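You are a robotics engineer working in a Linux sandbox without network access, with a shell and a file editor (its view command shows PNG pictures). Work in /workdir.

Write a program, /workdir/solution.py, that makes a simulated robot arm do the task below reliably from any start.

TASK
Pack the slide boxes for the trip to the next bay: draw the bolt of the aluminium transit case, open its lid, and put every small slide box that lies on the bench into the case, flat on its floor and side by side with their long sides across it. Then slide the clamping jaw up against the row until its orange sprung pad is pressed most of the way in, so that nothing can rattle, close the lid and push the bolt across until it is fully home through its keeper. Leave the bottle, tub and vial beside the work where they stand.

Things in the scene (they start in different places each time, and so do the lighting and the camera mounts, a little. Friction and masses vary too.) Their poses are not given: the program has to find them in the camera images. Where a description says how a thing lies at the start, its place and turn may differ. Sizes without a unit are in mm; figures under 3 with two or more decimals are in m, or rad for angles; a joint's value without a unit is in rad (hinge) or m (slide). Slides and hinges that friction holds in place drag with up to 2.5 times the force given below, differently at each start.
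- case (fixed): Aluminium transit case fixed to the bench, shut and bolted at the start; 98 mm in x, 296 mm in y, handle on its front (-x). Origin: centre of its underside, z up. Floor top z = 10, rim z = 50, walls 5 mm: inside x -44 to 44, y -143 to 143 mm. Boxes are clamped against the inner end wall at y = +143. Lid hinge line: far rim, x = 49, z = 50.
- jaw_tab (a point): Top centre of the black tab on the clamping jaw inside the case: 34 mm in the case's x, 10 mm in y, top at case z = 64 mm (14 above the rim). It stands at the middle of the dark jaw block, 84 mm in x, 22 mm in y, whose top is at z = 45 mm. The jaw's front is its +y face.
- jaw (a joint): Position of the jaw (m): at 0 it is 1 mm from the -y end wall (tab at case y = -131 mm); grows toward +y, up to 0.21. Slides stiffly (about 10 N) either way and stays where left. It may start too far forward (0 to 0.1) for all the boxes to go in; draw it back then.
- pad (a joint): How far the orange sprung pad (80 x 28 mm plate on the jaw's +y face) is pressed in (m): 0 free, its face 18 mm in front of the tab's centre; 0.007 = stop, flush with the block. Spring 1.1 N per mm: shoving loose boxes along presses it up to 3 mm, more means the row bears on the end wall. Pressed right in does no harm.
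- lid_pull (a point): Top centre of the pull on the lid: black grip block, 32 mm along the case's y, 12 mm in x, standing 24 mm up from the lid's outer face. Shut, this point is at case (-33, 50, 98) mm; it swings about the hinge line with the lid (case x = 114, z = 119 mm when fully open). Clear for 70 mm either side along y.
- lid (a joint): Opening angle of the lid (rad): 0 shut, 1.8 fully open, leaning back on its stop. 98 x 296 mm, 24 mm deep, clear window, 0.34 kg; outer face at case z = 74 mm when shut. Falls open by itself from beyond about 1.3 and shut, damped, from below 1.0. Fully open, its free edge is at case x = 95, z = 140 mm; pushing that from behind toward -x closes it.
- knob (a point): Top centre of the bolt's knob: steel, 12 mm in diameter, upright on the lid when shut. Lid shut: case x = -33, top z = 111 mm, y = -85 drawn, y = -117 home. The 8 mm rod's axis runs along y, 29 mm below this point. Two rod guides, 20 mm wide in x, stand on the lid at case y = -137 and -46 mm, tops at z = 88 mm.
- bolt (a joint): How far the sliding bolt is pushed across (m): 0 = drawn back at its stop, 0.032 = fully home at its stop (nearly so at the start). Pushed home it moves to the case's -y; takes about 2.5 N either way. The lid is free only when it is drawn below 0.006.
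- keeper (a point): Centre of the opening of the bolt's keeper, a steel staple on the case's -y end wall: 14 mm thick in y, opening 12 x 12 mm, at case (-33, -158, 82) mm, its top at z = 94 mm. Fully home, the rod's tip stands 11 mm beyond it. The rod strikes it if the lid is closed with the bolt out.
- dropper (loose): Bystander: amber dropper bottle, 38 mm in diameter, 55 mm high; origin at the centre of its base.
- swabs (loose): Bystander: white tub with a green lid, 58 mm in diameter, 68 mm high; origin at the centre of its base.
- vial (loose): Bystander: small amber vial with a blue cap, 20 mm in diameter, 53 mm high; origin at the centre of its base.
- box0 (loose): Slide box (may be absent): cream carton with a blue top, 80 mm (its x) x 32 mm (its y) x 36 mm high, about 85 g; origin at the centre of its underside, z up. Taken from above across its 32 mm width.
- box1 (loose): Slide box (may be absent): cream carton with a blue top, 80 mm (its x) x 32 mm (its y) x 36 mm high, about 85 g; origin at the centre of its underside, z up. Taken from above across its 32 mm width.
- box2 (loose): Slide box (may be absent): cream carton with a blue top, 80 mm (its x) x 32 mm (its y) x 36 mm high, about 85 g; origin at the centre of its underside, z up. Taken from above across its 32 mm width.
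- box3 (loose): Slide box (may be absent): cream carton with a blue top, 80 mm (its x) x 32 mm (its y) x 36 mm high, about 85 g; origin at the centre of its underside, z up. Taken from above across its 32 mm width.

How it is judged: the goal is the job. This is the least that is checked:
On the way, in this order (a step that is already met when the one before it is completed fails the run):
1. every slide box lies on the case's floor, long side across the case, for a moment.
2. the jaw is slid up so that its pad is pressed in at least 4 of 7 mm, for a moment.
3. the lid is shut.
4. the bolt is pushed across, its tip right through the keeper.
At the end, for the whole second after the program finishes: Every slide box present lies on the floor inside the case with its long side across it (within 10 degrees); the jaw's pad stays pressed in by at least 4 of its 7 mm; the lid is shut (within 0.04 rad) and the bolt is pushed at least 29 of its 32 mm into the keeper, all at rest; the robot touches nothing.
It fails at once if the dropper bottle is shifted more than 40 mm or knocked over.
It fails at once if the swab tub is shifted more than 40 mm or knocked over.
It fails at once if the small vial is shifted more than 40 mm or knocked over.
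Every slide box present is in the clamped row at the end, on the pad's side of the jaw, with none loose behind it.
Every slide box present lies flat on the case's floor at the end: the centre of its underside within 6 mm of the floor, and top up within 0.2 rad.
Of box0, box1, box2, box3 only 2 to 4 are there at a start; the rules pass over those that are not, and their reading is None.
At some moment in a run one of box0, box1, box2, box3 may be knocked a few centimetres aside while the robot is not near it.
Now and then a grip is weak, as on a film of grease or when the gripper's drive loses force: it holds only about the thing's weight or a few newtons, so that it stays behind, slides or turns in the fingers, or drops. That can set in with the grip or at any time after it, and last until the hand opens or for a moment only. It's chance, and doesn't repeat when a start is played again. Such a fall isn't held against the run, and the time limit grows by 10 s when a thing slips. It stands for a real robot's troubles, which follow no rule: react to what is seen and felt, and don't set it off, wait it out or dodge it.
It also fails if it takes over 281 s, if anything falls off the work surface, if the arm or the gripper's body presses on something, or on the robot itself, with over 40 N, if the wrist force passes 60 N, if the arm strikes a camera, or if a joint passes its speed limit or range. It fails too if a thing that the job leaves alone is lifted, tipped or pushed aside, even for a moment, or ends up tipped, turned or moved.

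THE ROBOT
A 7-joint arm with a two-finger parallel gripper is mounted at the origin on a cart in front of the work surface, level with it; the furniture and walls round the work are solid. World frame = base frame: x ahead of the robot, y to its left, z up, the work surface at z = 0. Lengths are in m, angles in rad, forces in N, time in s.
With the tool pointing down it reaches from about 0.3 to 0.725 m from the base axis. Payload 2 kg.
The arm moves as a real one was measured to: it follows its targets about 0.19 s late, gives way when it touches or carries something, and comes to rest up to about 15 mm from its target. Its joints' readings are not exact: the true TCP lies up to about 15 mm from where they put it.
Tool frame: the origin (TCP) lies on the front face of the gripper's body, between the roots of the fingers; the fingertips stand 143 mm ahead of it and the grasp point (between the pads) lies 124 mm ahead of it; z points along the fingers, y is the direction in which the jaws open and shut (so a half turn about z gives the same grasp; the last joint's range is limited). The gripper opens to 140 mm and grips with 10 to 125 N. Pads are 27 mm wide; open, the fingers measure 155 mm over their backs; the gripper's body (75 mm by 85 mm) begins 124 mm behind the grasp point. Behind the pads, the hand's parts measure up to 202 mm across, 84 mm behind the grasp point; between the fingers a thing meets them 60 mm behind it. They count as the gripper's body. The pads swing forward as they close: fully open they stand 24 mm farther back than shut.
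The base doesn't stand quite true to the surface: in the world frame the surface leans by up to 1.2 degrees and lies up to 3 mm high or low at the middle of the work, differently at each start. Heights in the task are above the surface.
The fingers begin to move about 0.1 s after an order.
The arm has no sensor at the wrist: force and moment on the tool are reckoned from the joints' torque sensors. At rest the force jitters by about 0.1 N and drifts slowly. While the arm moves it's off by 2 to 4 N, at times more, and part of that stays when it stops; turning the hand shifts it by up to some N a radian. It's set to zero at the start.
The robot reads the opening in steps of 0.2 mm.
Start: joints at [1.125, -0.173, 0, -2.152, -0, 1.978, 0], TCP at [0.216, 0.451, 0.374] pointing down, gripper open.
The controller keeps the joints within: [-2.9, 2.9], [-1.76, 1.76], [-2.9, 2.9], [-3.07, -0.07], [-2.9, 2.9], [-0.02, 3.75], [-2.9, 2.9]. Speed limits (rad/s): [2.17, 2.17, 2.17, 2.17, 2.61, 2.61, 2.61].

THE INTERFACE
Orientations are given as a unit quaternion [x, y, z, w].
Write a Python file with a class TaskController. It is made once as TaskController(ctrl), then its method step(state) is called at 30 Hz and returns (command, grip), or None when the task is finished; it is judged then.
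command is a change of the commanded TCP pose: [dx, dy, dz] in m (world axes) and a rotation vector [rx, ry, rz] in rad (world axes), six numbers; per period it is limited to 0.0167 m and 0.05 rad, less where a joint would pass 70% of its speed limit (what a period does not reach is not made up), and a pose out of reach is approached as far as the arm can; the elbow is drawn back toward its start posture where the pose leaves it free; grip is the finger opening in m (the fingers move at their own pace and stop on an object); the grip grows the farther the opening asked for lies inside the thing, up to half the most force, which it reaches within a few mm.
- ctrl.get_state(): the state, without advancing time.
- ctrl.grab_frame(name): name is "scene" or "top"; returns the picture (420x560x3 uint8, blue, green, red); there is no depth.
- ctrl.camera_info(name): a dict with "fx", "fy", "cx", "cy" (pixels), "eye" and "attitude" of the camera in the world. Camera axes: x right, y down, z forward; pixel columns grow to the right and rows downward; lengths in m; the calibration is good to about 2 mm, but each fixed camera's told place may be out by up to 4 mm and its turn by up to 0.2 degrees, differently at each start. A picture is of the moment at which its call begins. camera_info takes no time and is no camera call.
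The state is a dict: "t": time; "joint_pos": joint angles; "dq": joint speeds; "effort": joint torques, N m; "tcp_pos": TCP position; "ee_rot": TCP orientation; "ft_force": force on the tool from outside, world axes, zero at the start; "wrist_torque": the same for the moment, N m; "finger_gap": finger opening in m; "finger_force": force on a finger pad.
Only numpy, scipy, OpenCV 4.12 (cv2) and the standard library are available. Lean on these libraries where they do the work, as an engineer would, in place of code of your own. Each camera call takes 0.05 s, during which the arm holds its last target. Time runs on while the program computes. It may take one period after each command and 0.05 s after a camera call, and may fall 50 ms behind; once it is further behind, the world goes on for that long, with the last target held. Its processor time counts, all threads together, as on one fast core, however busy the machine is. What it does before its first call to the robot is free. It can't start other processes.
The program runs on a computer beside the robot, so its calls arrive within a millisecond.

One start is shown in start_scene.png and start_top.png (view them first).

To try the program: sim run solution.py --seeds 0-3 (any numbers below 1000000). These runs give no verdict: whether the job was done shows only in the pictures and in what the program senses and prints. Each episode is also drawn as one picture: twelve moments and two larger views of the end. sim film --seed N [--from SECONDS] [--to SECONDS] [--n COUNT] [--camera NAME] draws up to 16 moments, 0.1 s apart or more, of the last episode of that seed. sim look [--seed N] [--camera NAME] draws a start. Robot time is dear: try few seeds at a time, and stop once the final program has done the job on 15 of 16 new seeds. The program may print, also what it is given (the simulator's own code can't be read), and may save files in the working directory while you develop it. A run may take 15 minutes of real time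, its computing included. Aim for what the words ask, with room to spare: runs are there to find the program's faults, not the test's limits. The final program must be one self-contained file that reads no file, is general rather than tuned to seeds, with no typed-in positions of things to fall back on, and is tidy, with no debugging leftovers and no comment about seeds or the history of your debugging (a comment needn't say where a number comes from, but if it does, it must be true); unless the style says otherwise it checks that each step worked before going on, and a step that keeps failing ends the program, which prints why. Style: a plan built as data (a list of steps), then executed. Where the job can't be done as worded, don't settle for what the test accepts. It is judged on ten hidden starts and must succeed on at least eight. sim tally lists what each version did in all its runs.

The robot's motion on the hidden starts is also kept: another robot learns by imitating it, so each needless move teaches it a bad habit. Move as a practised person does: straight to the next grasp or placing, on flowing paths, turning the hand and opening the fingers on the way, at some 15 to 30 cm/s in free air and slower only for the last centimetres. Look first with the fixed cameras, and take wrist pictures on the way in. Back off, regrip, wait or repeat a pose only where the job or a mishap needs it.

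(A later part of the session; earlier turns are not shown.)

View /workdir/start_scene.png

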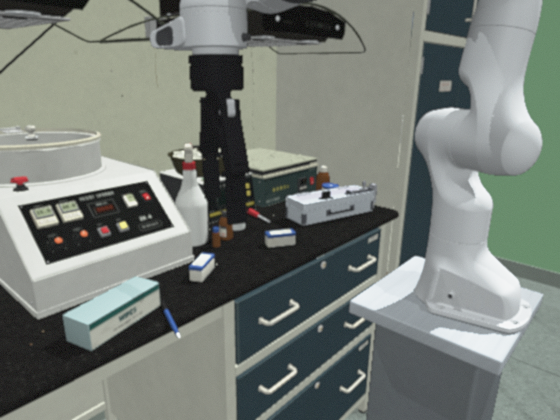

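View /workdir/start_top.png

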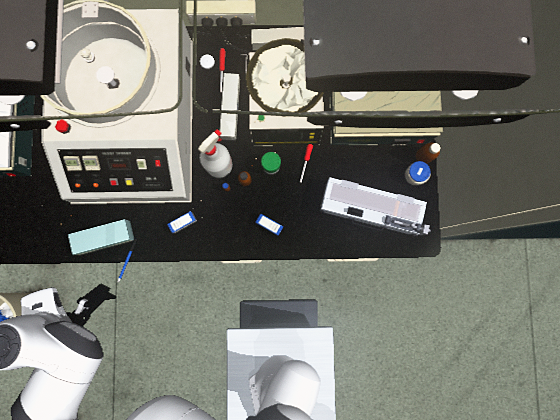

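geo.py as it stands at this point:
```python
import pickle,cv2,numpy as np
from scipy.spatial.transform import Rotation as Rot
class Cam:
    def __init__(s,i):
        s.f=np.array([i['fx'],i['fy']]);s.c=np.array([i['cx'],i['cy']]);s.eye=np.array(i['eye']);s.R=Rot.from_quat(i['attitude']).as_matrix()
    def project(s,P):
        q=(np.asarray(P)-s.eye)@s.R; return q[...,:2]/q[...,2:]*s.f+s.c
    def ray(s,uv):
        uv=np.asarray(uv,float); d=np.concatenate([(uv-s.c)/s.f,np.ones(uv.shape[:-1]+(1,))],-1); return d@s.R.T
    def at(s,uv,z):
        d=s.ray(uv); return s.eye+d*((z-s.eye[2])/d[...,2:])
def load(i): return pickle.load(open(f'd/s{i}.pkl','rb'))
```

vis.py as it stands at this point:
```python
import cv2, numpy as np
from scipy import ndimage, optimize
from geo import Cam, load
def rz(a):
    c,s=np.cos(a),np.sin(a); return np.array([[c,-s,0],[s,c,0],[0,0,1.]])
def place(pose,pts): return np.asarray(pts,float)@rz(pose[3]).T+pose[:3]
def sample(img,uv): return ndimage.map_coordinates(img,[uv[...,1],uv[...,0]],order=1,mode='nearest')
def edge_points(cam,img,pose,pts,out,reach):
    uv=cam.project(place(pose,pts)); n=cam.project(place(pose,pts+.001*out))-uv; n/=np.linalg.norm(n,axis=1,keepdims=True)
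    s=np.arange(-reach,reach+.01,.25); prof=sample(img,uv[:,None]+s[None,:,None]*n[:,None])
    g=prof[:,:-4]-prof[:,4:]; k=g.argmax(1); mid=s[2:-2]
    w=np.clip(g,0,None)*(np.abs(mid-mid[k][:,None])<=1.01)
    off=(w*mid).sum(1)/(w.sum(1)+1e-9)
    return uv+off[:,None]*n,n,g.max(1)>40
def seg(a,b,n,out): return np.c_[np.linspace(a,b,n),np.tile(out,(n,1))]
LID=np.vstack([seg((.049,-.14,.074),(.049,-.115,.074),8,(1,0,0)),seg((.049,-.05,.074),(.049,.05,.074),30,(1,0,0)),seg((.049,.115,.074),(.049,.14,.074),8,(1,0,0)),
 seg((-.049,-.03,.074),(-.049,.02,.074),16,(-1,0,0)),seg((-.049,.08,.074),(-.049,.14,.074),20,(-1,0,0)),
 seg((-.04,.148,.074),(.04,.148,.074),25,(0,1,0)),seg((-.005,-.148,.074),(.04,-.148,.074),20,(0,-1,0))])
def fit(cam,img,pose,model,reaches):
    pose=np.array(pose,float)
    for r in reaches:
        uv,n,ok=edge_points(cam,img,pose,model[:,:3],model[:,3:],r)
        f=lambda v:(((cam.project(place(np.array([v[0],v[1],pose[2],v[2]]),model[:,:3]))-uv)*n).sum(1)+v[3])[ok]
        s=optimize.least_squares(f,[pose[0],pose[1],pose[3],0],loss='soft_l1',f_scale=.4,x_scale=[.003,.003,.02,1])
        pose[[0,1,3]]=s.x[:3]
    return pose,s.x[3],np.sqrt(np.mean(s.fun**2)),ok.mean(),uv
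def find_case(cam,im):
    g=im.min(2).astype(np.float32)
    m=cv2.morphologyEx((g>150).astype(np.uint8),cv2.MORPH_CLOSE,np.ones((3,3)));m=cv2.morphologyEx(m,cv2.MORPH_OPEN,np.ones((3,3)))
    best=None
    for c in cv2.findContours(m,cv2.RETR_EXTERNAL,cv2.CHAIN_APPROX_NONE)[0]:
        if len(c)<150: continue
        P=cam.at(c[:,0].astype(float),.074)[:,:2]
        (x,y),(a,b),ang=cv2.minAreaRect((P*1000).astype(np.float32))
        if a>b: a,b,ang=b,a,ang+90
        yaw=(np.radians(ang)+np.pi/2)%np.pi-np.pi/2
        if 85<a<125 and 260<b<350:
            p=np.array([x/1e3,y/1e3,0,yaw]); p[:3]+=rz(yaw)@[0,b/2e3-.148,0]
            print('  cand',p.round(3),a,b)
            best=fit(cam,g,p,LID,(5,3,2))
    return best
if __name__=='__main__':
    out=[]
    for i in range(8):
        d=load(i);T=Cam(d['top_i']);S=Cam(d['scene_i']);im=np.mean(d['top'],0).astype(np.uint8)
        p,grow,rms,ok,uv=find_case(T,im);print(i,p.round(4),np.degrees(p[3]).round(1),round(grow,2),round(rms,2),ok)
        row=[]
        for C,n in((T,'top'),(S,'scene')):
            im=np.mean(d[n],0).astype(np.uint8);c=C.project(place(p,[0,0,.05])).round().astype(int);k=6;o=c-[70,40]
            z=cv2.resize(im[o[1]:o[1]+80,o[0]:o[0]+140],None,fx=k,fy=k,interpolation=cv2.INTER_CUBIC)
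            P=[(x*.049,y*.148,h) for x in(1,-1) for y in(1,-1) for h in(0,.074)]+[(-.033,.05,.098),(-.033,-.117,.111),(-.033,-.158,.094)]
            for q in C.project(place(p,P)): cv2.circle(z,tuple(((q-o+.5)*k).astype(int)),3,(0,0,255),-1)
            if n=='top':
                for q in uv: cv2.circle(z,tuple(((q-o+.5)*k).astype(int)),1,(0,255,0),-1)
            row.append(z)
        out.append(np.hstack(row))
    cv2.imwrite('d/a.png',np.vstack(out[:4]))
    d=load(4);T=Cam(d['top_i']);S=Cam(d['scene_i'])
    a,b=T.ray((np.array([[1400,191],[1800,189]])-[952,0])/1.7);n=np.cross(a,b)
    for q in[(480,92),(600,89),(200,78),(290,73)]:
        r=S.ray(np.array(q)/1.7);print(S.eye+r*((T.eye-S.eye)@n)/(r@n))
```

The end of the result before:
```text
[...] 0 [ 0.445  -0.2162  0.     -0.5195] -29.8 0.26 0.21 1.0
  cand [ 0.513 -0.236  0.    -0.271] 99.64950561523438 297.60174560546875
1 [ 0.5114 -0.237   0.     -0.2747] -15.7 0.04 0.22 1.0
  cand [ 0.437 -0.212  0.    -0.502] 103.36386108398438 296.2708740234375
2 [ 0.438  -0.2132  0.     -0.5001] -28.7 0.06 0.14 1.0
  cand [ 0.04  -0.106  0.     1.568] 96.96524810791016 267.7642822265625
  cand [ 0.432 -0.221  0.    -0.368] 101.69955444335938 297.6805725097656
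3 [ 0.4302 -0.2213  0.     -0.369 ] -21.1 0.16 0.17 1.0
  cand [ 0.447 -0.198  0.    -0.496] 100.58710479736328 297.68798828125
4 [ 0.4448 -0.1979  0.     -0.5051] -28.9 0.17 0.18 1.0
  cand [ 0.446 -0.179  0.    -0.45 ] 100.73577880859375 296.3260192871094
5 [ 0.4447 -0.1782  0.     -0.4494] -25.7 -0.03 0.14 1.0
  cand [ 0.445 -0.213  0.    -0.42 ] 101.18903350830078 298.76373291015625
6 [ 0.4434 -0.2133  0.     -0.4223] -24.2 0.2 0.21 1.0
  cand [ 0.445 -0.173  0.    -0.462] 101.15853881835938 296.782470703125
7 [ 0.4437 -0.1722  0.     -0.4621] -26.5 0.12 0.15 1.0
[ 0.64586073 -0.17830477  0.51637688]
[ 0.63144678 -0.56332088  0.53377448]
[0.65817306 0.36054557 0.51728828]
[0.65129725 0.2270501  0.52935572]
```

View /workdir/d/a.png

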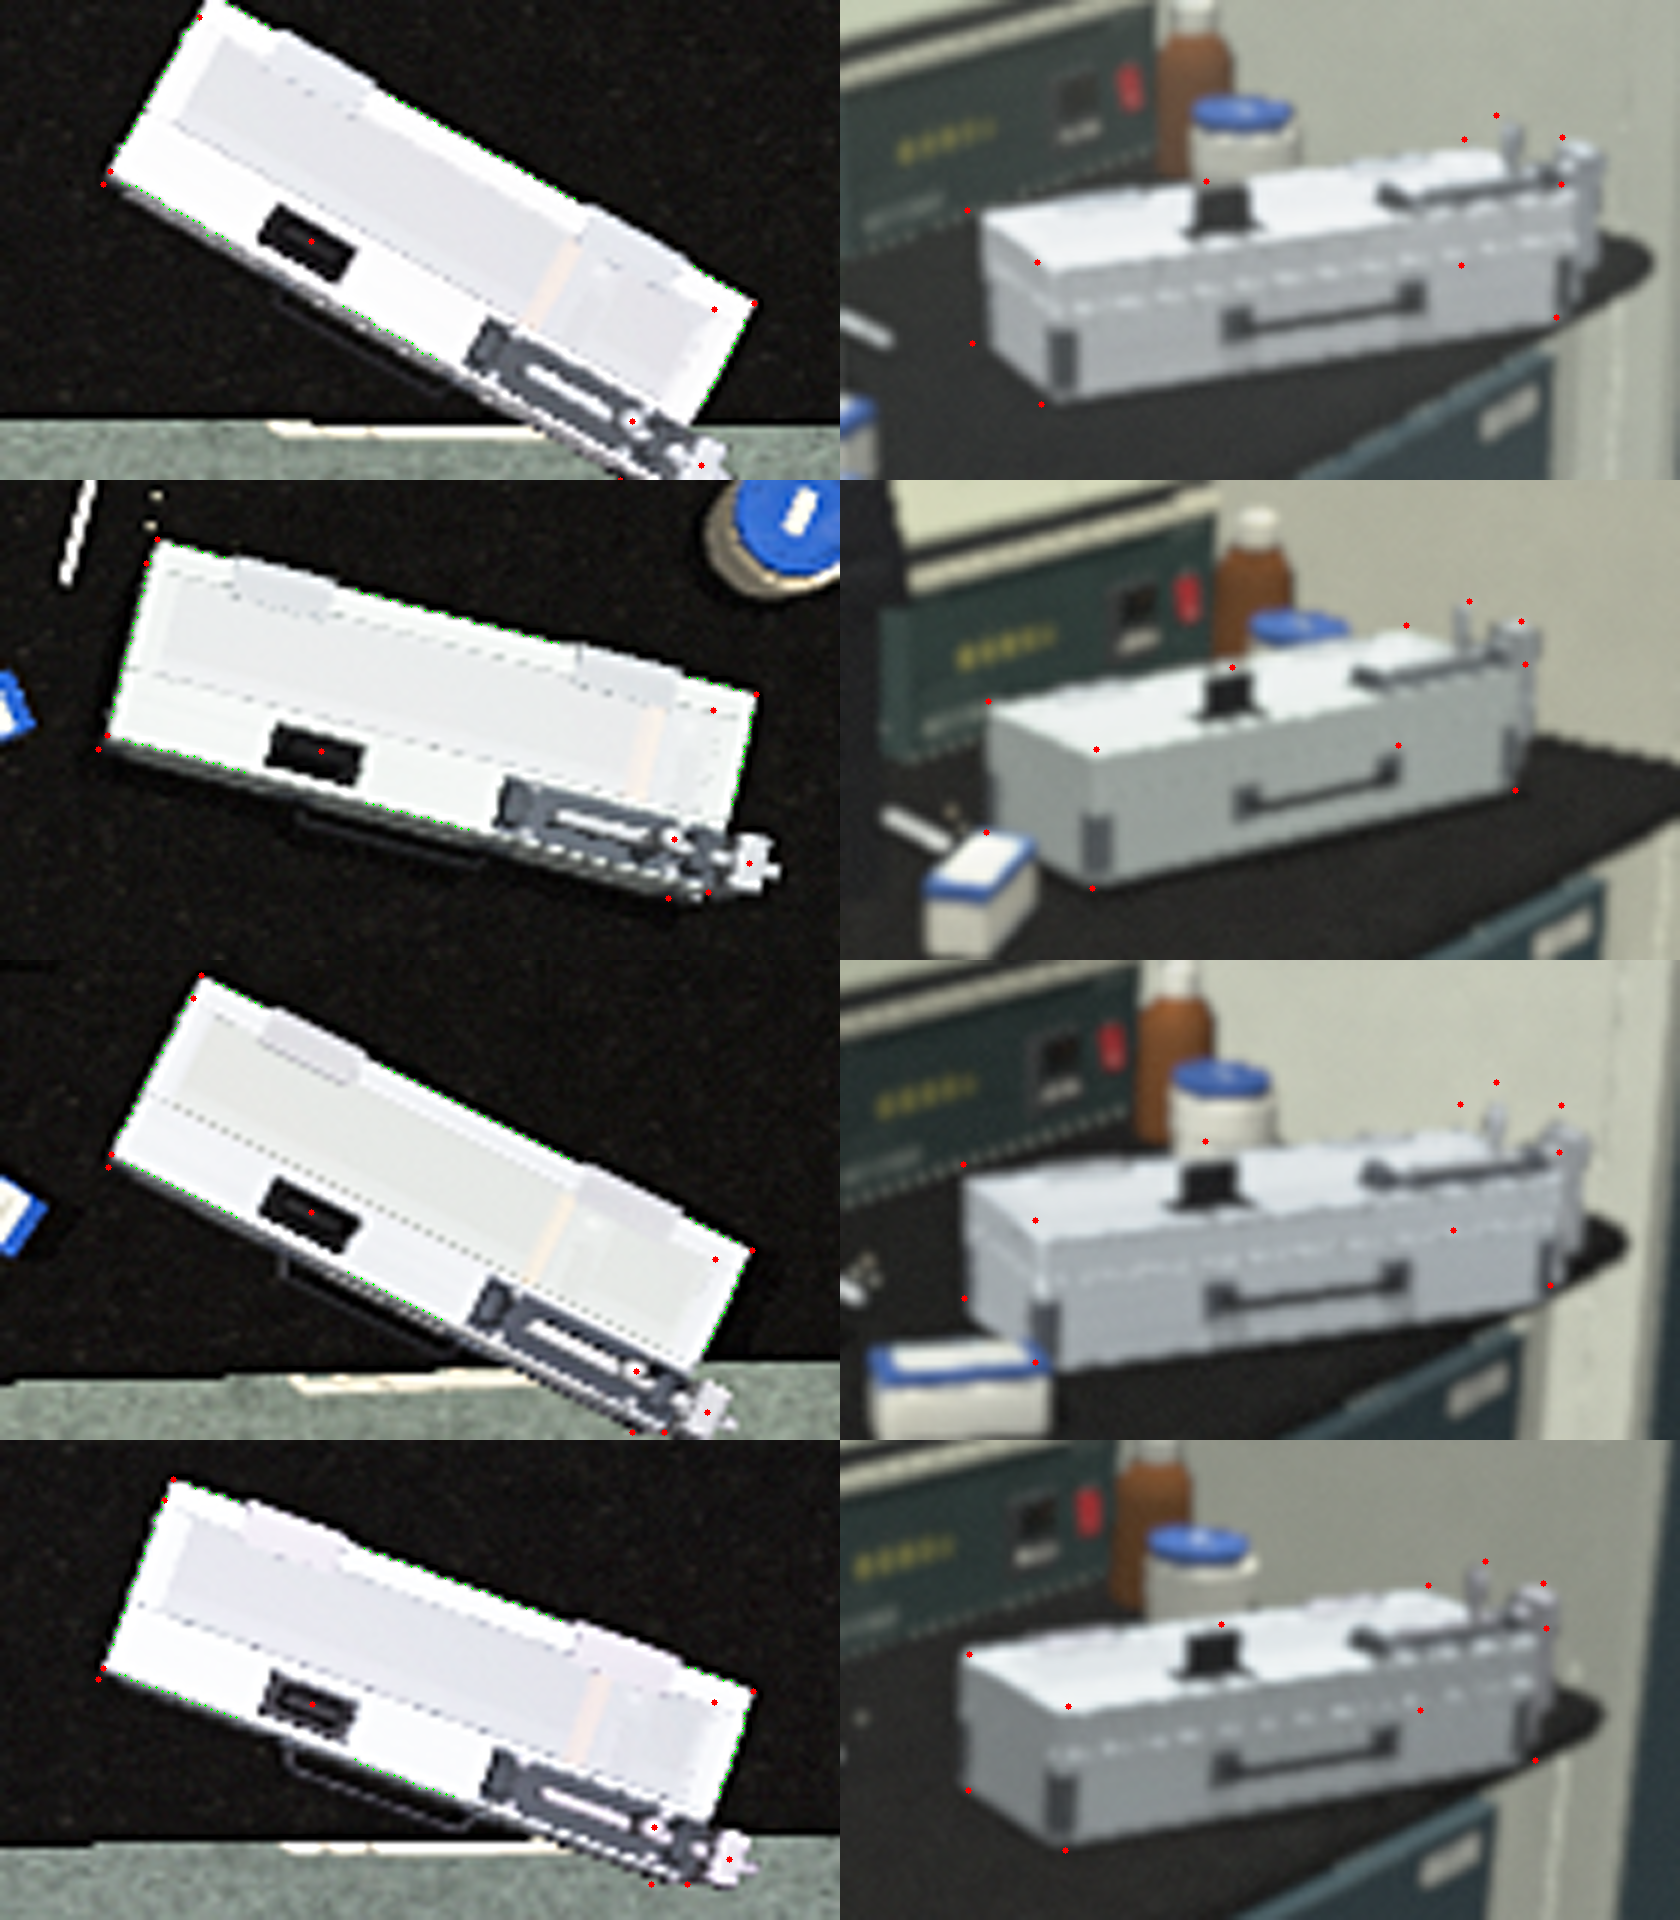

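```bash
cd /workdir; python3 - <<'E'
v=open('vis.py').read().split("if __name__")[0].replace("from geo import Cam, load\n","")
g=open('geo.py').read().split("def load")[0]
open('exp1.py','w').write(g+v+'''
def RR(yaw,pitch=0): return Rot.from_euler('ZYX',[yaw,pitch,np.pi])
class TaskController:
    def __init__(s,c):
        s.c=c;s.log=[];s.pics=[];s.g=s.run();s.grip=.05
    def step(s,st):
        s.st=st
        try: return next(s.g)
        except StopIteration:
            pickle.dump((s.log,s.pics,s.case,s.c.camera_info('top'),s.c.camera_info('scene')),open('/workdir/d/e1.pkl','wb'));return None
    def send(s,v):
        p=v[:3]+[0,0,.143];R=RR(v[3]);c=np.r_[p-s.p,(R*s.R.inv()).as_rotvec()];s.p,s.R,s.v=p,R,v
        s.log.append(dict(s.st,cmd=v.copy(),grip=s.grip));return c,s.grip
    def go(s,v,T,hold=0,stop=None):
        a=s.v.copy();n=int(T*30)
        for i in range(1,n+1):
            u=i/n;yield s.send(a+(v-a)*(u if stop else u**3*(10-15*u+6*u*u)))
            if stop and stop():break
        for i in range(int(hold*30)): yield s.send(s.v)
    def pic(s): s.pics.append((s.st,s.c.grab_frame('top'),s.c.grab_frame('scene')))
    def run(s):
        T=Cam(s.c.camera_info('top'));s.case=c=find_case(T,s.c.grab_frame('top'))[0]
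        s.p=s.st['tcp_pos'].copy();s.R=Rot.from_quat(s.st['ee_rot']);s.v=np.r_[s.p-[0,0,.143],s.R.as_euler('ZYX')[0]]
        P=lambda x,y,z,a=0:np.r_[place(c,[x,y,z]),c[3]+a]
        s.pic()
        yield from s.go(np.array([.42,.1,.2,.5]),2.2)
        yield from s.go(P(-.033,-.117,.15),2.5,1.5);s.pic()
        for d in([.003,0,0,0],[.003,0,0,0],[-.006,0,0,0],[0,.003,0,0],[0,.003,0,0],[0,-.006,0,0],[0,0,.003,0],[0,0,.003,0],[0,0,-.006,0]):
            yield from s.go(s.v+d,.2,.8)
        s.grip=0
        yield from s.go(P(-.02,0,.13),1.5,.7);s.pic()
        f0=s.st['ft_force'][2]
        yield from s.go(P(-.02,0,.04),3,1,lambda:s.st['ft_force'][2]-f0>10);s.pic()
        yield from s.go(s.v+[0,0,-.003,0],.3,1)
        yield from s.go(s.v+[0,0,.006,0],.3,1)
        yield from s.go(P(-.02,0,.13),1,.3);s.grip=.05
        yield from s.go(P(-.033,-.117,.14,np.pi/2),2,1);s.pic()
        yield from s.go(P(-.033,.05,.14,0),2,1);s.pic()
''')
E
sim run exp1.py --seeds 4; cat > a1.py <<'E'
from geo import *
np.set_printoptions(precision=1,suppress=True,linewidth=200)
log,pics,case,ti,si=pickle.load(open('d/e1.pkl','rb'))
for l in log[::4]:
    R=Rot.from_quat(l['ee_rot']);tip=l['tcp_pos']+R.apply([0,0,.143]);e=(R*Rot.from_euler('ZYX',[l['cmd'][3],0,np.pi]).inv()).as_rotvec()
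    print('%.2f'%l['t'],l['cmd'][:3]*1e3,(tip-l['cmd'][:3])*1e3,np.degrees(e),l['ft_force'],'%.1f'%(l['finger_gap']*1e3))
E
python3 a1.py
```

```text
seed 4: ran (32.15 s)
  peaks (forces smoothed over 0.04 s; joint_speed as a share of its limit): {'wrist_N': 8.4, 'joint_speed': 0.66}
  printed:
      cand [ 0.447 -0.198  0.    -0.496] 100.58710479736328 297.68798828125
seed 4 drawn, picture: /workdir/pics/film_9_4.png
1 run
0.00 [215.6 451.1 230.8] [-0.1 -0.1  0. ] [-0.  0.  0.] [0. 0. 0.] 140.0
0.28 [216.4 449.8 230.7] [-0.8  1.2  0.1] [-0.   0.   0.1] [-0.  -0.1 -0.1] 134.0
0.42 [219.8 443.9 230.2] [-4.1  7.   0.6] [-0.1  0.   0.7] [-0.1  0.1 -0.3] 100.9
0.55 [226.9 431.6 229.1] [-9.9 17.8  0.9] [-0.1  0.1  1.7] [-0.9  1.  -0.2] 67.7
0.68 [238.4 411.9 227.4] [-16.4  31.7   0.1] [-0.4  0.3  2.9] [-0.5  4.  -0.5] 50.1
0.82 [254.  385.1 225. ] [-22.8  45.4  -0.4] [-0.6  0.7  4. ] [ 1.8  2.6 -1.1] 50.1
0.95 [273.1 352.3 222.1] [-28.   56.9   0.4] [-0.7  1.   4.7] [ 2.5  3.4 -0.6] 50.1
1.08 [294.8 315.1 218.9] [-30.9  64.5   2.1] [-0.9  1.2  5.2] [2.6 3.3 0.7] 50.1
1.22 [317.8 275.6 215.4] [-32.5  67.8   3.6] [-1.   1.3  5.4] [ 2.1  3.  -0.3] 50.1
1.35 [340.8 236.  211.9] [-32.7  67.    4.6] [-0.9  1.4  5.4] [1.3 2.2 1.1] 50.1
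1.48 [362.5 198.8 208.7] [-31.6  62.7   4.7] [-0.7  1.4  5.1] [1.  2.1 0.6] 50.1
1.62 [381.6 166.  205.8] [-29.4  55.5   4.3] [-0.5  1.4  4.5] [-0.3 -0.2 -0.9] 50.1
1.75 [397.2 139.2 203.4] [-26.   46.1   3.5] [-0.2  1.3  3.6] [ 2.6  0.1 -0.3] 50.1
1.88 [408.6 119.5 201.7] [-21.9  35.3   3.1] [0.1 1.1 2.6] [ 0.9  1.8 -0.2] 50.1
2.02 [415.8 107.2 200.6] [-17.8  24.1   3.2] [0.4 0.9 1.4] [ 2.1  1.6 -0. ] 50.1
2.15 [419.2 101.4 200.1] [-13.7  13.7   1.9] [0.6 0.8 0.3] [0.4 2.7 0.1] 50.1
2.28 [420. 100. 200.] [-10.1   5.1  -0.3] [ 0.5  0.7 -0.5] [-0.6  4.2  0.2] 50.1
2.42 [420.   99.8 200. ] [-7.8  0.4 -2. ] [ 0.4  0.7 -0.9] [-0.4  3.7  1.1] 50.1
2.55 [419.6  97.3 199.6] [-6.6  1.2 -2.2] [ 0.2  0.6 -0.5] [-0.5  4.2  0.9] 50.1
2.68 [418.5  90.4 198.7] [-5.1  6.8 -1. ] [-0.1  0.5  0.4] [-1.1  4.8  1.2] 50.1
2.82 [416.5  77.7 197.1] [-2.  15.3  1. ] [-0.3  0.4  1.8] [-0.1  5.5  1.5] 50.1
2.95 [413.5  58.9 194.6] [ 2.6 25.2  3.4] [-0.4  0.4  3.4] [0.5 4.9 0.9] 50.1
3.08 [409.6  33.9 191.4] [ 6.6 34.9  4. ] [-0.5  0.8  5.2] [0.7 3.7 0.8] 50.1
3.22 [404.8   3.6 187.5] [ 9.  44.4  3.8] [-0.4  1.3  7. ] [2.5 4.3 1.1] 50.1
3.35 [399.3 -30.9 183. ] [10.5 53.4  4.4] [-0.1  1.5  8.5] [3.7 5.  2.2] 50.1
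3.48 [393.4 -68.2 178.1] [11.3 59.2  5.5] [0.4 1.6 9.4] [4.7 4.9 0.1] 50.1
3.62 [ 387.4 -106.5  173.1] [11.4 61.4  6.5] [0.6 1.4 9.9] [3.8 4.9 0. ] 50.1
3.75 [ 381.4 -144.2  168.2] [10.6 61.1  7. ] [0.8 1.2 9.9] [1.4 4.9 0.3] 50.1
3.88 [ 375.8 -179.6  163.6] [ 8.5 59.4  8.1] [1.  0.7 9.6] [ 2.1  5.  -1.1] 50.1
4.02 [ 370.9 -211.1  159.5] [ 5.8 56.2  8.6] [1.2 0.1 8.8] [ 2.7  4.1 -0.5] 50.1
4.15 [ 366.7 -237.5  156.1] [ 1.9 51.1  6.3] [ 1.2 -0.2  7.8] [1.3 3.3 1.2] 50.1
4.28 [ 363.5 -257.9  153.4] [-1.6 42.4  4.4] [ 0.9 -0.2  6.6] [ 2.3  3.  -0.8] 50.1
4.42 [ 361.2 -272.1  151.6] [-4.4 31.1  3. ] [ 0.3 -0.   5.2] [2.4 4.7 0.4] 50.1
4.55 [ 359.9 -280.3  150.5] [-6.4 20.2  1.6] [0.  0.2 3.8] [ 2.8  5.  -0.6] 50.1
4.68 [ 359.4 -283.7  150.1] [-7.7 10.9 -0.1] [-0.   0.3  2.4] [ 3.3  5.  -1. ] 50.1
4.82 [ 359.3 -284.3  150. ] [-8.5  4.3 -1.5] [0.  0.5 1.3] [3.2 4.2 0.7] 50.1
4.95 [ 359.3 -284.3  150. ] [-8.3  1.9 -2. ] [-0.   0.6  0.8] [3.2 5.3 0.6] 50.1
5.08 [ 359.3 -284.3  150. ] [-7.6  2.  -2.1] [-0.   0.6  0.6] [3.2 5.7 0.1] 50.1
5.22 [ 359.3 -284.3  150. ] [-7.3  2.4 -1.9] [-0.1  0.7  0.5] [3.3 5.6 0.1] 50.1
5.35 [ 359.3 -284.3  150. ] [-7.2  2.5 -1.7] [-0.1  0.7  0.3] [3.2 5.3 0.2] 50.1
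5.48 [ 359.3 -284.3  150. ] [-7.3  2.4 -1.6] [-0.1  0.7  0.1] [3.3 5.7 0.4] 50.1
5.62 [ 359.3 -284.3  150. ] [-7.4  2.4 -1.6] [-0.2  0.7 -0.1] [3.1 5.7 0.2] 50.1
5.75 [ 359.3 -284.3  150. ] [-7.3  2.4 -1.5] [-0.2  0.8 -0.2] [3.1 5.8 0.2] 50.1
5.88 [ 359.3 -284.3  150. ] [-7.3  2.4 -1.5] [-0.2  0.8 -0.4] [3.1 5.8 0.3] 50.1
6.02 [ 359.3 -284.3  150. ] [-7.3  2.4 -1.5] [-0.2  0.8 -0.5] [3.2 5.9 0.2] 50.1
6.15 [ 359.3 -284.3  150. ] [-7.3  2.4 -1.5] [-0.3  0.8 -0.6] [ 3.2  5.8 -0.1] 50.1
6.28 [ 359.3 -284.3  150. ] [-7.3  2.4 -1.5] [-0.3  0.8 -0.6] [3.  5.6 0.1] 50.1
6.52 [ 360.8 -284.3  150. ] [-8.9  2.3 -1.5] [-0.3  0.9 -0.6] [3.1 5.5 0.2] 50.1
6.65 [ 362.3 -284.3  150. ] [-10.2   2.3  -1.5] [-0.3  0.8 -0.7] [3.  5.1 0.4] 50.1
6.78 [ 362.3 -284.3  150. ] [-8.7  2.6 -1.4] [-0.3  0.8 -0.7] [3.6 5.  0.5] 50.1
6.92 [ 362.3 -284.3  150. ] [-7.7  2.8 -1.6] [-0.3  0.8 -0.6] [4.  4.7 0.4] 50.1
7.05 [ 362.3 -284.3  150. ] [-7.6  2.7 -1.7] [-0.3  0.9 -0.6] [3.8 4.7 0.5] 50.1
7.18 [ 362.3 -284.3  150. ] [-7.7  2.5 -1.8] [-0.3  0.9 -0.6] [4.2 4.6 0.5] 50.1
7.32 [ 362.3 -284.3  150. ] [-7.8  2.4 -1.7] [-0.3  0.9 -0.7] [4.1 4.6 0.6] 50.1
7.45 [ 362.4 -284.3  150. ] [-7.9  2.4 -1.7] [-0.3  0.9 -0.7] [4.2 4.6 0.5] 50.1
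7.58 [ 365.2 -284.3  150. ] [-10.6   2.4  -1.6] [-0.3  0.9 -0.7] [4.1 4.7 0.2] 50.1
7.72 [ 365.3 -284.3  150. ] [-9.8  2.5 -1.5] [-0.3  0.9 -0.7] [4.  4.6 0.1] 50.1
7.85 [ 365.3 -284.3  150. ] [-8.3  2.6 -1.4] [-0.3  0.9 -0.6] [ 4.9  4.9 -0.5] 50.1
7.98 [ 365.3 -284.3  150. ] [-7.8  2.6 -1.6] [-0.3  0.9 -0.6] [ 4.9  5.4 -0.4] 50.1
8.12 [ 365.3 -284.3  150. ] [-7.8  2.4 -1.8] [-0.3  0.9 -0.7] [ 4.9  5.4 -0.7] 50.1
8.25 [ 365.3 -284.3  150. ] [-7.9  2.3 -1.8] [-0.3  0.9 -0.7] [ 5.1  5.6 -0.6] 50.1
8.38 [ 365.3 -284.3  150. ] [-7.9  2.3 -1.7] [-0.3  0.9 -0.7] [ 5.2  5.6 -0.7] 50.1
8.52 [ 362.3 -284.3  150. ] [-4.9  2.3 -1.7] [-0.3  0.9 -0.7] [ 5.   5.8 -0.6] 50.1
8.65 [ 359.3 -284.3  150. ] [-2.1  1.9 -1.6] [-0.4  0.9 -0.6] [ 5.4  5.6 -0.7] 50.1
8.78 [ 359.3 -284.3  150. ] [-3.5  0.2 -1.6] [-0.4  0.9 -0.7] [ 5.2  5.2 -0.6] 50.1
8.92 [ 359.3 -284.3  150. ] [-4.5 -1.1 -1.5] [-0.4  0.9 -0.7] [ 5.1  4.6 -0.4] 50.1
9.05 [ 359.3 -284.3  150. ] [-4.5 -1.2 -1.5] [-0.4  0.9 -0.7] [ 4.9  4.5 -0.4] 50.1
9.18 [ 359.3 -284.3  150. ] [-4.3 -0.9 -1.4] [-0.4  0.9 -0.7] [ 5.   4.6 -0.2] 50.1
9.32 [ 359.3 -284.3  150. ] [-4.2 -0.8 -1.4] [-0.4  0.9 -0.7] [ 4.9  4.5 -0.2] 50.1
9.45 [ 359.3 -284.2  150. ] [-4.2 -0.9 -1.3] [-0.4  0.9 -0.7] [ 5.   4.3 -0. ] 50.1
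9.58 [ 359.3 -281.4  150. ] [-4.2 -3.7 -1.3] [-0.4  0.9 -0.7] [5.  4.2 0. ] 50.1
9.72 [ 359.3 -281.3  150. ] [-3.7 -3.2 -1.3] [-0.4  0.9 -0.6] [ 4.9  4.1 -0.3] 50.1
9.85 [ 359.3 -281.3  150. ] [-2.9 -2.2 -1.2] [-0.4  0.9 -0.5] [ 5.2  3.7 -0.4] 50.1
9.98 [ 359.3 -281.3  150. ] [-2.6 -1.9 -1.2] [-0.4  0.9 -0.5] [ 5.3  3.5 -0.3] 50.1
10.12 [ 359.3 -281.3  150. ] [-2.7 -2.  -1.1] [-0.4  0.9 -0.6] [ 5.1  3.7 -0.3] 50.1
10.25 [ 359.3 -281.3  150. ] [-2.8 -2.1 -1.1] [-0.4  0.9 -0.6] [ 4.9  3.9 -0.1] 50.1
10.38 [ 359.3 -281.3  150. ] [-2.8 -2.1 -1.1] [-0.4  0.9 -0.6] [ 4.9  3.7 -0. ] 50.1
10.52 [ 359.3 -279.8  150. ] [-2.8 -3.6 -1.1] [-0.4  0.9 -0.7] [4.7 3.8 0. ] 50.1
10.65 [ 359.3 -278.3  150. ] [-2.6 -4.9 -1.1] [-0.4  0.9 -0.7] [ 4.5  3.6 -0.2] 50.1
10.78 [ 359.3 -278.3  150. ] [-1.8 -3.8 -1. ] [-0.4  0.9 -0.6] [ 4.   3.6 -0.5] 50.1
10.92 [ 359.3 -278.3  150. ] [-1.2 -3.1 -1. ] [-0.4  0.9 -0.5] [ 4.   4.3 -0.1] 50.1
11.05 [ 359.3 -278.3  150. ] [-1.2 -3.1 -1. ] [-0.4  0.9 -0.5] [3.9 4.2 0. ] 50.1
11.18 [ 359.3 -278.3  150. ] [-1.4 -3.2 -1. ] [-0.4  0.9 -0.5] [ 4.   4.2 -0. ] 50.1
11.32 [ 359.3 -278.3  150. ] [-1.4 -3.2 -1. ] [-0.4  0.9 -0.6] [3.8 4.4 0. ] 50.1
11.45 [ 359.3 -278.5  150. ] [-1.4 -3.  -1. ] [-0.4  0.9 -0.6] [3.8 4.5 0.1] 50.1
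11.58 [ 359.3 -284.1  150. ] [-1.4  2.6 -1. ] [-0.4  0.9 -0.6] [3.7 4.5 0.1] 50.1
11.72 [ 359.3 -284.3  150. ] [-2.3  1.6 -1. ] [-0.4  0.9 -0.6] [4.8 5.  0. ] 50.1
11.85 [ 359.3 -284.3  150. ] [-3.9 -0.3 -1. ] [-0.4  0.9 -0.7] [4.9 4.9 0.3] 50.1
11.98 [ 359.3 -284.3  150. ] [-4.5 -1.1 -1. ] [-0.4  0.9 -0.7] [4.9 5.2 0.2] 50.1
12.12 [ 359.3 -284.3  150. ] [-4.4 -1.1 -1. ] [-0.4  0.9 -0.7] [ 5.1  5.2 -0. ] 50.1
12.25 [ 359.3 -284.3  150. ] [-4.3 -0.8 -1. ] [-0.4  0.9 -0.7] [ 5.2  5.5 -0.2] 50.1
12.38 [ 359.3 -284.3  150. ] [-4.2 -0.8 -1. ] [-0.4  0.9 -0.7] [5.2 5.4 0.2] 50.1
12.52 [ 359.3 -284.3  151.5] [-4.2 -0.8 -2.5] [-0.4  0.9 -0.7] [ 5.2  5.5 -0. ] 50.1
12.65 [ 359.3 -284.3  153. ] [-4.2 -0.8 -4. ] [-0.4  0.9 -0.7] [5.3 5.5 0.1] 50.1
12.78 [ 359.3 -284.3  153. ] [-4.2 -0.8 -4. ] [-0.4  0.9 -0.7] [5.2 5.5 0.1] 50.1
12.92 [ 359.3 -284.3  153. ] [-4.3 -0.8 -4. ] [-0.4  0.9 -0.7] [5.  5.4 0.2] 50.1
13.05 [ 359.3 -284.3  153. ] [-4.2 -0.8 -4. ] [-0.4  0.9 -0.7] [5.1 5.4 0.2] 50.1
13.18 [ 359.3 -284.3  153. ] [-4.2 -0.8 -4. ] [-0.4  0.9 -0.7] [5.2 5.4 0.1] 50.1
13.32 [ 359.3 -284.3  153. ] [-4.2 -0.8 -4. ] [-0.4  0.9 -0.7] [5.2 5.6 0.3] 50.1
13.45 [ 359.3 -284.3  153.1] [-4.2 -0.8 -4.1] [-0.4  0.9 -0.7] [5.1 5.5 0.2] 50.1
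13.58 [ 359.3 -284.3  155.9] [-4.2 -0.8 -6.9] [-0.4  0.9 -0.7] [5.1 5.7 0.2] 50.1
13.72 [ 359.3 -284.3  156. ] [-4.1 -0.9 -6.8] [-0.4  0.9 -0.7] [ 5.   5.6 -0. ] 50.1
13.85 [ 359.3 -284.3  156. ] [-3.7 -1.3 -6.3] [-0.5  0.8 -0.7] [ 5.2  5.5 -0.2] 50.1
13.98 [ 359.3 -284.3  156. ] [-3.5 -1.4 -6.1] [-0.5  0.8 -0.7] [ 5.1  5.5 -0. ] 50.1
14.12 [ 359.3 -284.3  156. ] [-3.5 -1.4 -6.1] [-0.5  0.8 -0.7] [ 5.2  5.5 -0.2] 50.1
14.25 [ 359.3 -284.3  156. ] [-3.5 -1.4 -6.1] [-0.5  0.8 -0.7] [ 5.3  5.6 -0.2] 50.1
14.38 [ 359.3 -284.3  156. ] [-3.5 -1.4 -6.1] [-0.5  0.8 -0.7] [ 5.2  5.7 -0.1] 50.1
14.52 [ 359.3 -284.3  153. ] [-3.5 -1.4 -3.1] [-0.5  0.8 -0.7] [ 5.2  5.6 -0.1] 50.1
14.65 [ 359.3 -284.3  150. ] [-3.5 -1.4 -0.1] [-0.5  0.8 -0.7] [ 5.2  5.6 -0.1] 50.1
14.78 [ 359.3 -284.3  150. ] [-3.5 -1.4 -0.1] [-0.5  0.8 -0.7] [ 5.3  5.6 -0.1] 50.1
14.92 [ 359.3 -284.3  150. ] [-3.5 -1.4 -0.1] [-0.5  0.8 -0.7] [ 5.3  5.5 -0.1] 50.1
15.05 [ 359.3 -284.3  150. ] [-3.5 -1.4 -0.1] [-0.5  0.8 -0.7] [ 5.3  5.4 -0.2] 50.1
15.18 [ 359.3 -284.3  150. ] [-3.5 -1.4 -0.1] [-0.5  0.8 -0.7] [ 5.2  5.4 -0.1] 50.1
15.32 [ 359.3 -284.3  150. ] [-3.5 -1.4 -0.1] [-0.5  0.8 -0.7] [ 5.4  5.5 -0.2] 50.1
15.45 [ 359.3 -284.3  150. ] [-3.5 -1.4 -0.1] [-0.5  0.8 -0.7] [ 5.3  5.6 -0. ] 50.1
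15.58 [ 360.1 -283.2  149.8] [-4.3 -2.5  0.2] [-0.5  0.8 -0.7] [ 5.2  5.6 -0.2] 44.0
15.72 [ 363.2 -278.7  148.8] [-7.2 -6.7  1.1] [-0.5  0.8 -0.6] [5.  5.2 0.1] 11.0
15.85 [ 369.4 -270.   147. ] [-11.9 -13.5   2.9] [-0.4  0.8 -0.5] [4.  4.6 1. ] 0.0
15.98 [ 378.3 -257.4  144.4] [-17.2 -21.    4.9] [-0.3  0.8  0. ] [ 3.   4.5 -0.6] 0.0
16.12 [ 389.  -242.2  141.2] [-22.1 -27.1   6.5] [-0.1  0.8  0.5] [ 2.8  4.4 -0.2] 0.0
16.25 [ 400.3 -226.3  137.9] [-24.  -29.8   7.1] [-0.1  0.9  0.7] [-0.7  3.  -1.4] 0.0
16.38 [ 410.7 -211.6  134.9] [-22.9 -28.3   7. ] [-0.2  0.9  0.9] [ 0.8  2.5 -0.4] 0.0
16.52 [ 419.  -199.9  132.4] [-19.9 -23.6   6. ] [-0.2  0.9  1. ] [2.5 4.7 0.7] 0.0
16.65 [ 424.4 -192.2  130.8] [-16.1 -17.1   4.2] [-0.3  0.9  1. ] [ 3.4  5.6 -0.5] 0.0
16.78 [ 426.8 -188.8  130.1] [-12.2 -10.3   2. ] [-0.3  0.9  1. ] [2.9 4.3 0.1] 0.0
16.92 [ 427.3 -188.2  130. ] [-9.2 -5.1  0.3] [-0.4  0.9  1. ] [ 2.   3.7 -0.2] 0.0
17.05 [ 427.3 -188.2  130. ] [-7.9 -3.  -0.5] [-0.4  0.9  0.9] [1.5 3.8 0.1] 0.0
17.18 [ 427.3 -188.2  130. ] [-7.7 -2.8 -0.6] [-0.4  0.9  0.9] [0.9 3.7 0.3] 0.0
17.32 [ 427.3 -188.2  130. ] [-7.6 -2.6 -0.6] [-0.4  0.9  0.8] [0.9 3.7 0.4] 0.0
17.45 [ 427.3 -188.2  130. ] [-7.4 -2.3 -0.6] [-0.3  0.9  0.8] [1.4 3.9 0.3] 0.0
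17.58 [ 427.3 -188.2  130. ] [-7.3 -2.1 -0.6] [-0.3  0.9  0.8] [1.5 4.1 0.2] 0.0
17.82 [ 427.3 -188.2  127. ] [-7.2 -1.8  2.5] [-0.2  0.8  0.8] [1.8 4.1 0.2] 0.0
17.95 [ 427.3 -188.2  123. ] [-6.7 -1.8  6.1] [-0.2  0.8  0.8] [1.7 4.4 0.5] 0.0
18.08 [ 427.3 -188.2  119. ] [-5.7 -2.   8. ] [-0.2  0.7  0.8] [2.1 3.8 0.7] 0.0
18.22 [ 427.3 -188.2  115. ] [-4.7 -2.1  8.5] [-0.1  0.7  0.8] [2.4 3.2 0.6] 0.0
18.35 [ 427.3 -188.2  111. ] [-4.2 -2.   8.2] [-0.   0.7  0.7] [3.8 2.6 0.2] 0.0
18.48 [ 427.3 -188.2  107. ] [-4.  -1.8  7.9] [0.  0.8 0.7] [3.4 3.4 0.5] 0.0
18.62 [ 427.3 -188.2  103. ] [-3.8 -1.6  7.8] [0.1 0.7 0.7] [2.9 2.7 0. ] 0.0
18.75 [ 427.3 -188.2   99. ] [-3.7 -1.4  7.9] [0.1 0.7 0.7] [2.  3.2 0.7] 0.0
18.88 [ 427.3 -188.2   95. ] [-3.6 -1.2  8. ] [0.2 0.7 0.7] [2.  3.3 1. ] 0.0
19.02 [ 427.3 -188.2   91. ] [-3.6 -1.   8. ] [0.2 0.7 0.7] [2.5 3.1 0.8] 0.0
19.15 [ 427.3 -188.2   87. ] [-3.5 -0.9  8. ] [0.2 0.7 0.6] [2.4 3.5 0.7] 0.0
19.28 [ 427.3 -188.2   83. ] [-3.4 -0.7  8. ] [0.3 0.6 0.6] [2.5 3.8 0.1] 0.0
19.42 [ 427.3 -188.2   79. ] [-3.3 -0.5  8.1] [0.3 0.6 0.6] [2.3 3.8 0.6] 0.0
19.55 [ 427.3 -188.2   75. ] [-3.2 -0.4  8.1] [0.3 0.6 0.6] [2.9 4.8 1. ] 0.0
19.68 [ 427.3 -188.2   73. ] [-3.  -0.5  7.6] [0.3 0.6 0.6] [1.8 5.8 3.5] -0.0
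19.82 [ 427.3 -188.2   73. ] [-3.  -0.5  7.5] [0.3 0.5 0.5] [0.5 6.4 6.6] -0.0
19.95 [ 427.3 -188.2   73. ] [-2.9 -0.5  7.5] [0.4 0.5 0.5] [0.4 6.6 6.6] -0.0
20.08 [ 427.3 -188.2   73. ] [-2.9 -0.5  7.5] [0.4 0.5 0.5] [0.6 6.4 6.5] -0.0
20.22 [ 427.3 -188.2   73. ] [-3.  -0.5  7.5] [0.4 0.5 0.5] [0.5 6.4 6.5] -0.0
20.35 [ 427.3 -188.2   73. ] [-2.9 -0.5  7.5] [0.4 0.5 0.5] [0.5 6.3 6.4] -0.0
20.48 [ 427.3 -188.2   73. ] [-2.9 -0.5  7.5] [0.4 0.5 0.5] [0.7 6.3 6.5] 0.0
20.62 [ 427.3 -188.2   73. ] [-2.9 -0.5  7.5] [0.4 0.5 0.5] [0.7 6.2 6.3] 0.0
20.85 [ 427.3 -188.2   71.8] [-2.9 -0.5  8.7] [0.4 0.5 0.5] [0.7 6.2 6.3] 0.0
20.98 [ 427.3 -188.2   70. ] [-3.  -0.5 10.5] [0.4 0.5 0.5] [0.4 6.4 7.4] 0.0
21.12 [ 427.3 -188.2   70. ] [-2.9 -0.5 10.5] [0.4 0.5 0.5] [-0.2  6.6  8.5] 0.0
21.25 [ 427.3 -188.2   70. ] [-2.9 -0.5 10.5] [0.4 0.5 0.5] [-0.2  6.5  8.6] 0.0
21.38 [ 427.3 -188.2   70. ] [-2.9 -0.5 10.5] [0.4 0.5 0.5] [-0.2  6.6  8.6] 0.0
21.52 [ 427.3 -188.2   70. ] [-3.  -0.5 10.5] [0.4 0.5 0.5] [-0.2  6.5  8.6] 0.0
21.65 [ 427.3 -188.2   70. ] [-2.9 -0.5 10.5] [0.4 0.5 0.5] [-0.3  6.6  8.6] 0.0
21.78 [ 427.3 -188.2   70. ] [-3.  -0.5 10.5] [0.4 0.5 0.5] [-0.3  6.6  8.7] 0.0
21.92 [ 427.3 -188.2   70. ] [-3.  -0.5 10.5] [0.4 0.5 0.5] [-0.2  6.6  8.7] 0.0
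22.05 [ 427.3 -188.2   70.1] [-3.  -0.5 10.4] [0.4 0.5 0.5] [-0.2  6.6  8.8] 0.0
22.18 [ 427.3 -188.2   73.6] [-2.9 -0.5  6.9] [0.4 0.5 0.5] [-0.2  6.7  8.6] 0.0
22.32 [ 427.3 -188.2   76. ] [-2.9 -0.5  4.5] [0.4 0.5 0.4] [-0.3  6.5  8.7] 0.0
22.45 [ 427.3 -188.2   76. ] [-2.9 -0.5  4.5] [0.5 0.5 0.4] [-0.1  6.7  8. ] 0.0
22.58 [ 427.3 -188.2   76. ] [-2.9 -0.5  4.5] [0.5 0.5 0.4] [-0.1  6.5  8.1] 0.0
22.72 [ 427.3 -188.2   76. ] [-2.9 -0.5  4.5] [0.5 0.5 0.4] [-0.2  6.5  8.1] 0.0
22.85 [ 427.3 -188.2   76. ] [-2.9 -0.5  4.5] [0.5 0.5 0.4] [-0.2  6.6  7.9] 0.0
22.98 [ 427.3 -188.2   76. ] [-2.9 -0.5  4.5] [0.5 0.5 0.4] [-0.   6.4  7.8] 0.0
23.12 [ 427.3 -188.2   76. ] [-2.9 -0.5  4.5] [0.5 0.5 0.4] [-0.1  6.4  8. ] 0.0
23.25 [ 427.3 -188.2   76. ] [-2.9 -0.5  4.5] [0.5 0.5 0.4] [-0.2  6.5  8. ] 0.0
23.38 [ 427.3 -188.2   76.1] [-2.9 -0.5  4.3] [0.5 0.5 0.4] [-0.2  6.4  7.9] 0.0
23.52 [ 427.3 -188.2   79.1] [-2.9 -0.5  1.4] [0.5 0.5 0.4] [0.  6.4 7.9] 0.0
23.65 [ 427.3 -188.2   87.3] [-2.9 -0.5 -6.8] [0.5 0.5 0.4] [0.1 6.2 5.5] 0.0
23.78 [ 427.3 -188.2   99.6] [ -2.7  -0.5 -18.8] [0.5 0.4 0.4] [2.1 5.6 0.8] 0.0
23.92 [ 427.3 -188.2  112.9] [ -0.5  -0.8 -28.8] [0.3 0.1 0.5] [1.4 6.  0.2] 0.0
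24.05 [ 427.3 -188.2  123.4] [  1.5  -1.3 -29.5] [ 0.2 -0.1  0.6] [ 1.8  5.4 -0.1] 0.0
24.18 [ 427.3 -188.2  129. ] [  2.7  -1.8 -21.7] [ 0.1 -0.3  0.6] [2.  4.7 1. ] 0.0
24.32 [ 427.3 -188.2  130. ] [  3.1  -2.1 -11.6] [ 0.  -0.5  0.6] [2.  4.9 0.8] 0.0
24.45 [ 427.3 -188.2  130. ] [ 2.8 -2.  -6.3] [-0.  -0.6  0.6] [1.7 5.6 0.1] 0.0
24.58 [ 427.3 -188.2  130. ] [ 2.3 -1.8 -5.6] [-0.  -0.5  0.6] [ 1.9  5.5 -0.8] 0.0
24.72 [ 427.2 -188.3  130. ] [ 2.2 -1.6 -5.7] [ 0.  -0.5  0.5] [ 2.2  5.5 -0.3] 0.0
24.85 [ 426.4 -189.5  130.1] [ 3.  -0.4 -5.8] [ 0.  -0.5 -0.6] [ 2.3  5.7 -0.5] 22.3
24.98 [ 424.1 -192.6  130.5] [ 5.1  2.7 -6.1] [ 0.  -0.5 -3.6] [ 2.2  5.5 -0.5] 49.7
25.12 [ 420.2 -198.1  131. ] [ 8.6  7.7 -6.8] [ 0.1 -0.5 -7.7] [ 3.1  5.9 -0.7] 50.1
25.25 [ 414.6 -206.   131.9] [12.4 12.3 -7.7] [  0.2  -0.4 -11.7] [ 2.   6.1 -0.4] 50.1
25.38 [ 407.6 -216.   132.9] [15.6 15.4 -8.4] [  0.3  -0.4 -15.2] [ 1.6  4.4 -0. ] 50.1
25.52 [ 399.6 -227.3  134.1] [18.1 17.  -8.6] [  0.3  -0.4 -18.1] [ 2.9  3.6 -1.3] 50.1
25.65 [ 391.2 -239.2  135.3] [19.7 17.5 -8.2] [  0.3  -0.3 -19.8] [ 3.6  5.3 -0.7] 50.1
25.78 [ 382.8 -251.   136.5] [20.3 16.9 -7.6] [  0.3  -0.4 -20.2] [2.2 4.3 0.8] 50.1
25.92 [ 375.3 -261.7  137.6] [19.7 15.3 -7.1] [  0.3  -0.4 -19.3] [2.2 4.2 1.7] 50.1
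26.05 [ 368.9 -270.7  138.6] [18.  13.1 -6.7] [  0.3  -0.4 -17.2] [ 2.   4.5 -0.4] 50.1
26.18 [ 364.1 -277.4  139.3] [15.8 10.4 -6.4] [  0.4  -0.4 -14.2] [ 3.7  2.5 -0.3] 50.1
26.32 [ 361.1 -281.7  139.7] [13.3  7.6 -6.1] [  0.4  -0.4 -10.5] [ 2.5  2.4 -2. ] 50.1
26.45 [ 359.6 -283.8  139.9] [10.9  4.8 -5.9] [ 0.4 -0.5 -6.8] [ 1.   2.8 -1.4] 50.1
26.58 [ 359.3 -284.3  140. ] [ 8.8  2.3 -5.7] [ 0.4 -0.5 -3.7] [ 1.3  1.8 -0.7] 50.1
26.72 [ 359.3 -284.3  140. ] [ 7.4  0.6 -5.7] [ 0.4 -0.5 -2. ] [ 0.2  2.2 -0.2] 50.1
26.85 [ 359.3 -284.3  140. ] [ 6.7 -0.3 -5.7] [ 0.4 -0.5 -1.5] [ 0.2  3.  -0.5] 50.1
26.98 [ 359.3 -284.3  140. ] [ 6.4 -0.7 -5.6] [ 0.3 -0.5 -1.2] [ 0.1  3.1 -0.5] 50.1
27.12 [ 359.3 -284.3  140. ] [ 6.3 -0.9 -5.4] [ 0.2 -0.4 -1.1] [ 0.3  3.3 -0.3] 50.1
27.25 [ 359.3 -284.3  140. ] [ 6.1 -1.1 -5.3] [ 0.2 -0.4 -1.1] [0.6 3.3 0.1] 50.1
27.38 [ 359.3 -284.3  140. ] [ 5.8 -1.5 -5.2] [ 0.1 -0.3 -1.1] [0.7 3.5 0.6] 50.1
27.52 [ 359.3 -284.3  140. ] [ 5.6 -1.9 -5.1] [ 0.  -0.3 -1. ] [0.6 3.3 0.6] 50.1
27.65 [ 359.3 -284.3  140. ] [ 5.4 -2.2 -5. ] [-0.1 -0.2 -1. ] [0.6 3.4 0.7] 50.1
27.88 [ 359.7 -283.5  140. ] [ 4.6 -3.4 -4.8] [-0.1 -0.2 -0.5] [0.8 3.1 0.6] 50.1
28.02 [ 361.4 -280.4  140. ] [ 2.8 -6.6 -4.8] [-0.2 -0.1  1.4] [0.8 3.  0.6] 50.1
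28.15 [ 365.1 -273.8  140. ] [ -0.8 -12.9  -4.7] [-0.3 -0.1  5.3] [ 0.3  2.8 -0.1] 50.1
28.28 [ 370.7 -263.6  140. ] [ -4.8 -20.7  -4.6] [-0.4  0.1  9.4] [ 0.9  1.1 -0.5] 50.1
28.42 [ 378.3 -249.9  140. ] [ -7.4 -27.3  -4.6] [-0.4  0.1 13.2] [ 1.1 -0.9  2.2] 50.1
28.55 [ 387.3 -233.6  140. ] [ -8.9 -31.6  -4.8] [-0.4  0.2 16.5] [ 1.3 -0.8  0.9] 50.1
28.68 [ 397.2 -215.8  140. ] [ -9.8 -33.8  -4.9] [-0.3  0.2 18.8] [1.2 0.7 0.5] 50.1
28.82 [ 407.2 -197.6  140. ] [ -9.8 -34.2  -4.7] [-0.3  0.1 19.9] [ 1.4  1.8 -0.6] 50.1
28.95 [ 416.7 -180.4  140. ] [ -9.3 -32.9  -4.4] [-0.4  0.1 19.7] [-0.3  3.4  1.4] 50.1
29.08 [ 425.1 -165.3  140. ] [ -8.7 -29.7  -4.6] [-0.4  0.1 18.2] [ 2.5  7.1 -0.3] 50.1
29.22 [ 431.7 -153.3  140. ] [ -8.2 -25.4  -5. ] [-0.4  0.2 15.5] [ 1.2  4.3 -1.6] 50.1
29.35 [ 436.4 -144.8  140. ] [ -7.6 -20.3  -5.5] [-0.5  0.2 12.1] [ 1.1  3.7 -1. ] 50.1
29.48 [ 439.  -140.1  140. ] [ -6.5 -14.7  -5.8] [-0.6  0.3  8.3] [ 1.1  4.4 -1.1] 50.1
29.62 [ 440.  -138.3  140. ] [-5.  -9.7 -5.8] [-0.6  0.3  4.8] [ 0.1  4.5 -2. ] 50.1
29.75 [ 440.1 -138.1  140. ] [-3.6 -6.4 -5.5] [-0.7  0.2  2.4] [ 0.6  3.  -2.7] 50.1
29.88 [ 440.1 -138.1  140. ] [-2.9 -4.9 -5.4] [-0.7  0.2  1.4] [ 1.3  2.8 -2.1] 50.1
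30.02 [ 440.1 -138.1  140. ] [-2.6 -4.3 -5.3] [-0.6  0.2  1. ] [ 1.2  3.1 -2.2] 50.1
30.15 [ 440.1 -138.1  140. ] [-2.5 -4.  -5.2] [-0.6  0.1  0.9] [ 1.   3.3 -2.3] 50.1
30.28 [ 440.1 -138.1  140. ] [-2.4 -3.8 -5.1] [-0.5  0.1  0.8] [ 1.4  3.5 -2.4] 50.1
30.42 [ 440.1 -138.1  140. ] [-2.2 -3.4 -4.9] [-0.4  0.   0.7] [ 1.5  3.7 -2.9] 50.1
30.55 [ 440.1 -138.1  140. ] [-2.  -3.  -4.8] [-0.3 -0.   0.7] [ 1.2  4.2 -2.9] 50.1
30.68 [ 440.1 -138.1  140. ] [-1.8 -2.6 -4.7] [-0.3 -0.1  0.7] [ 1.4  4.6 -2.9] 50.1
```

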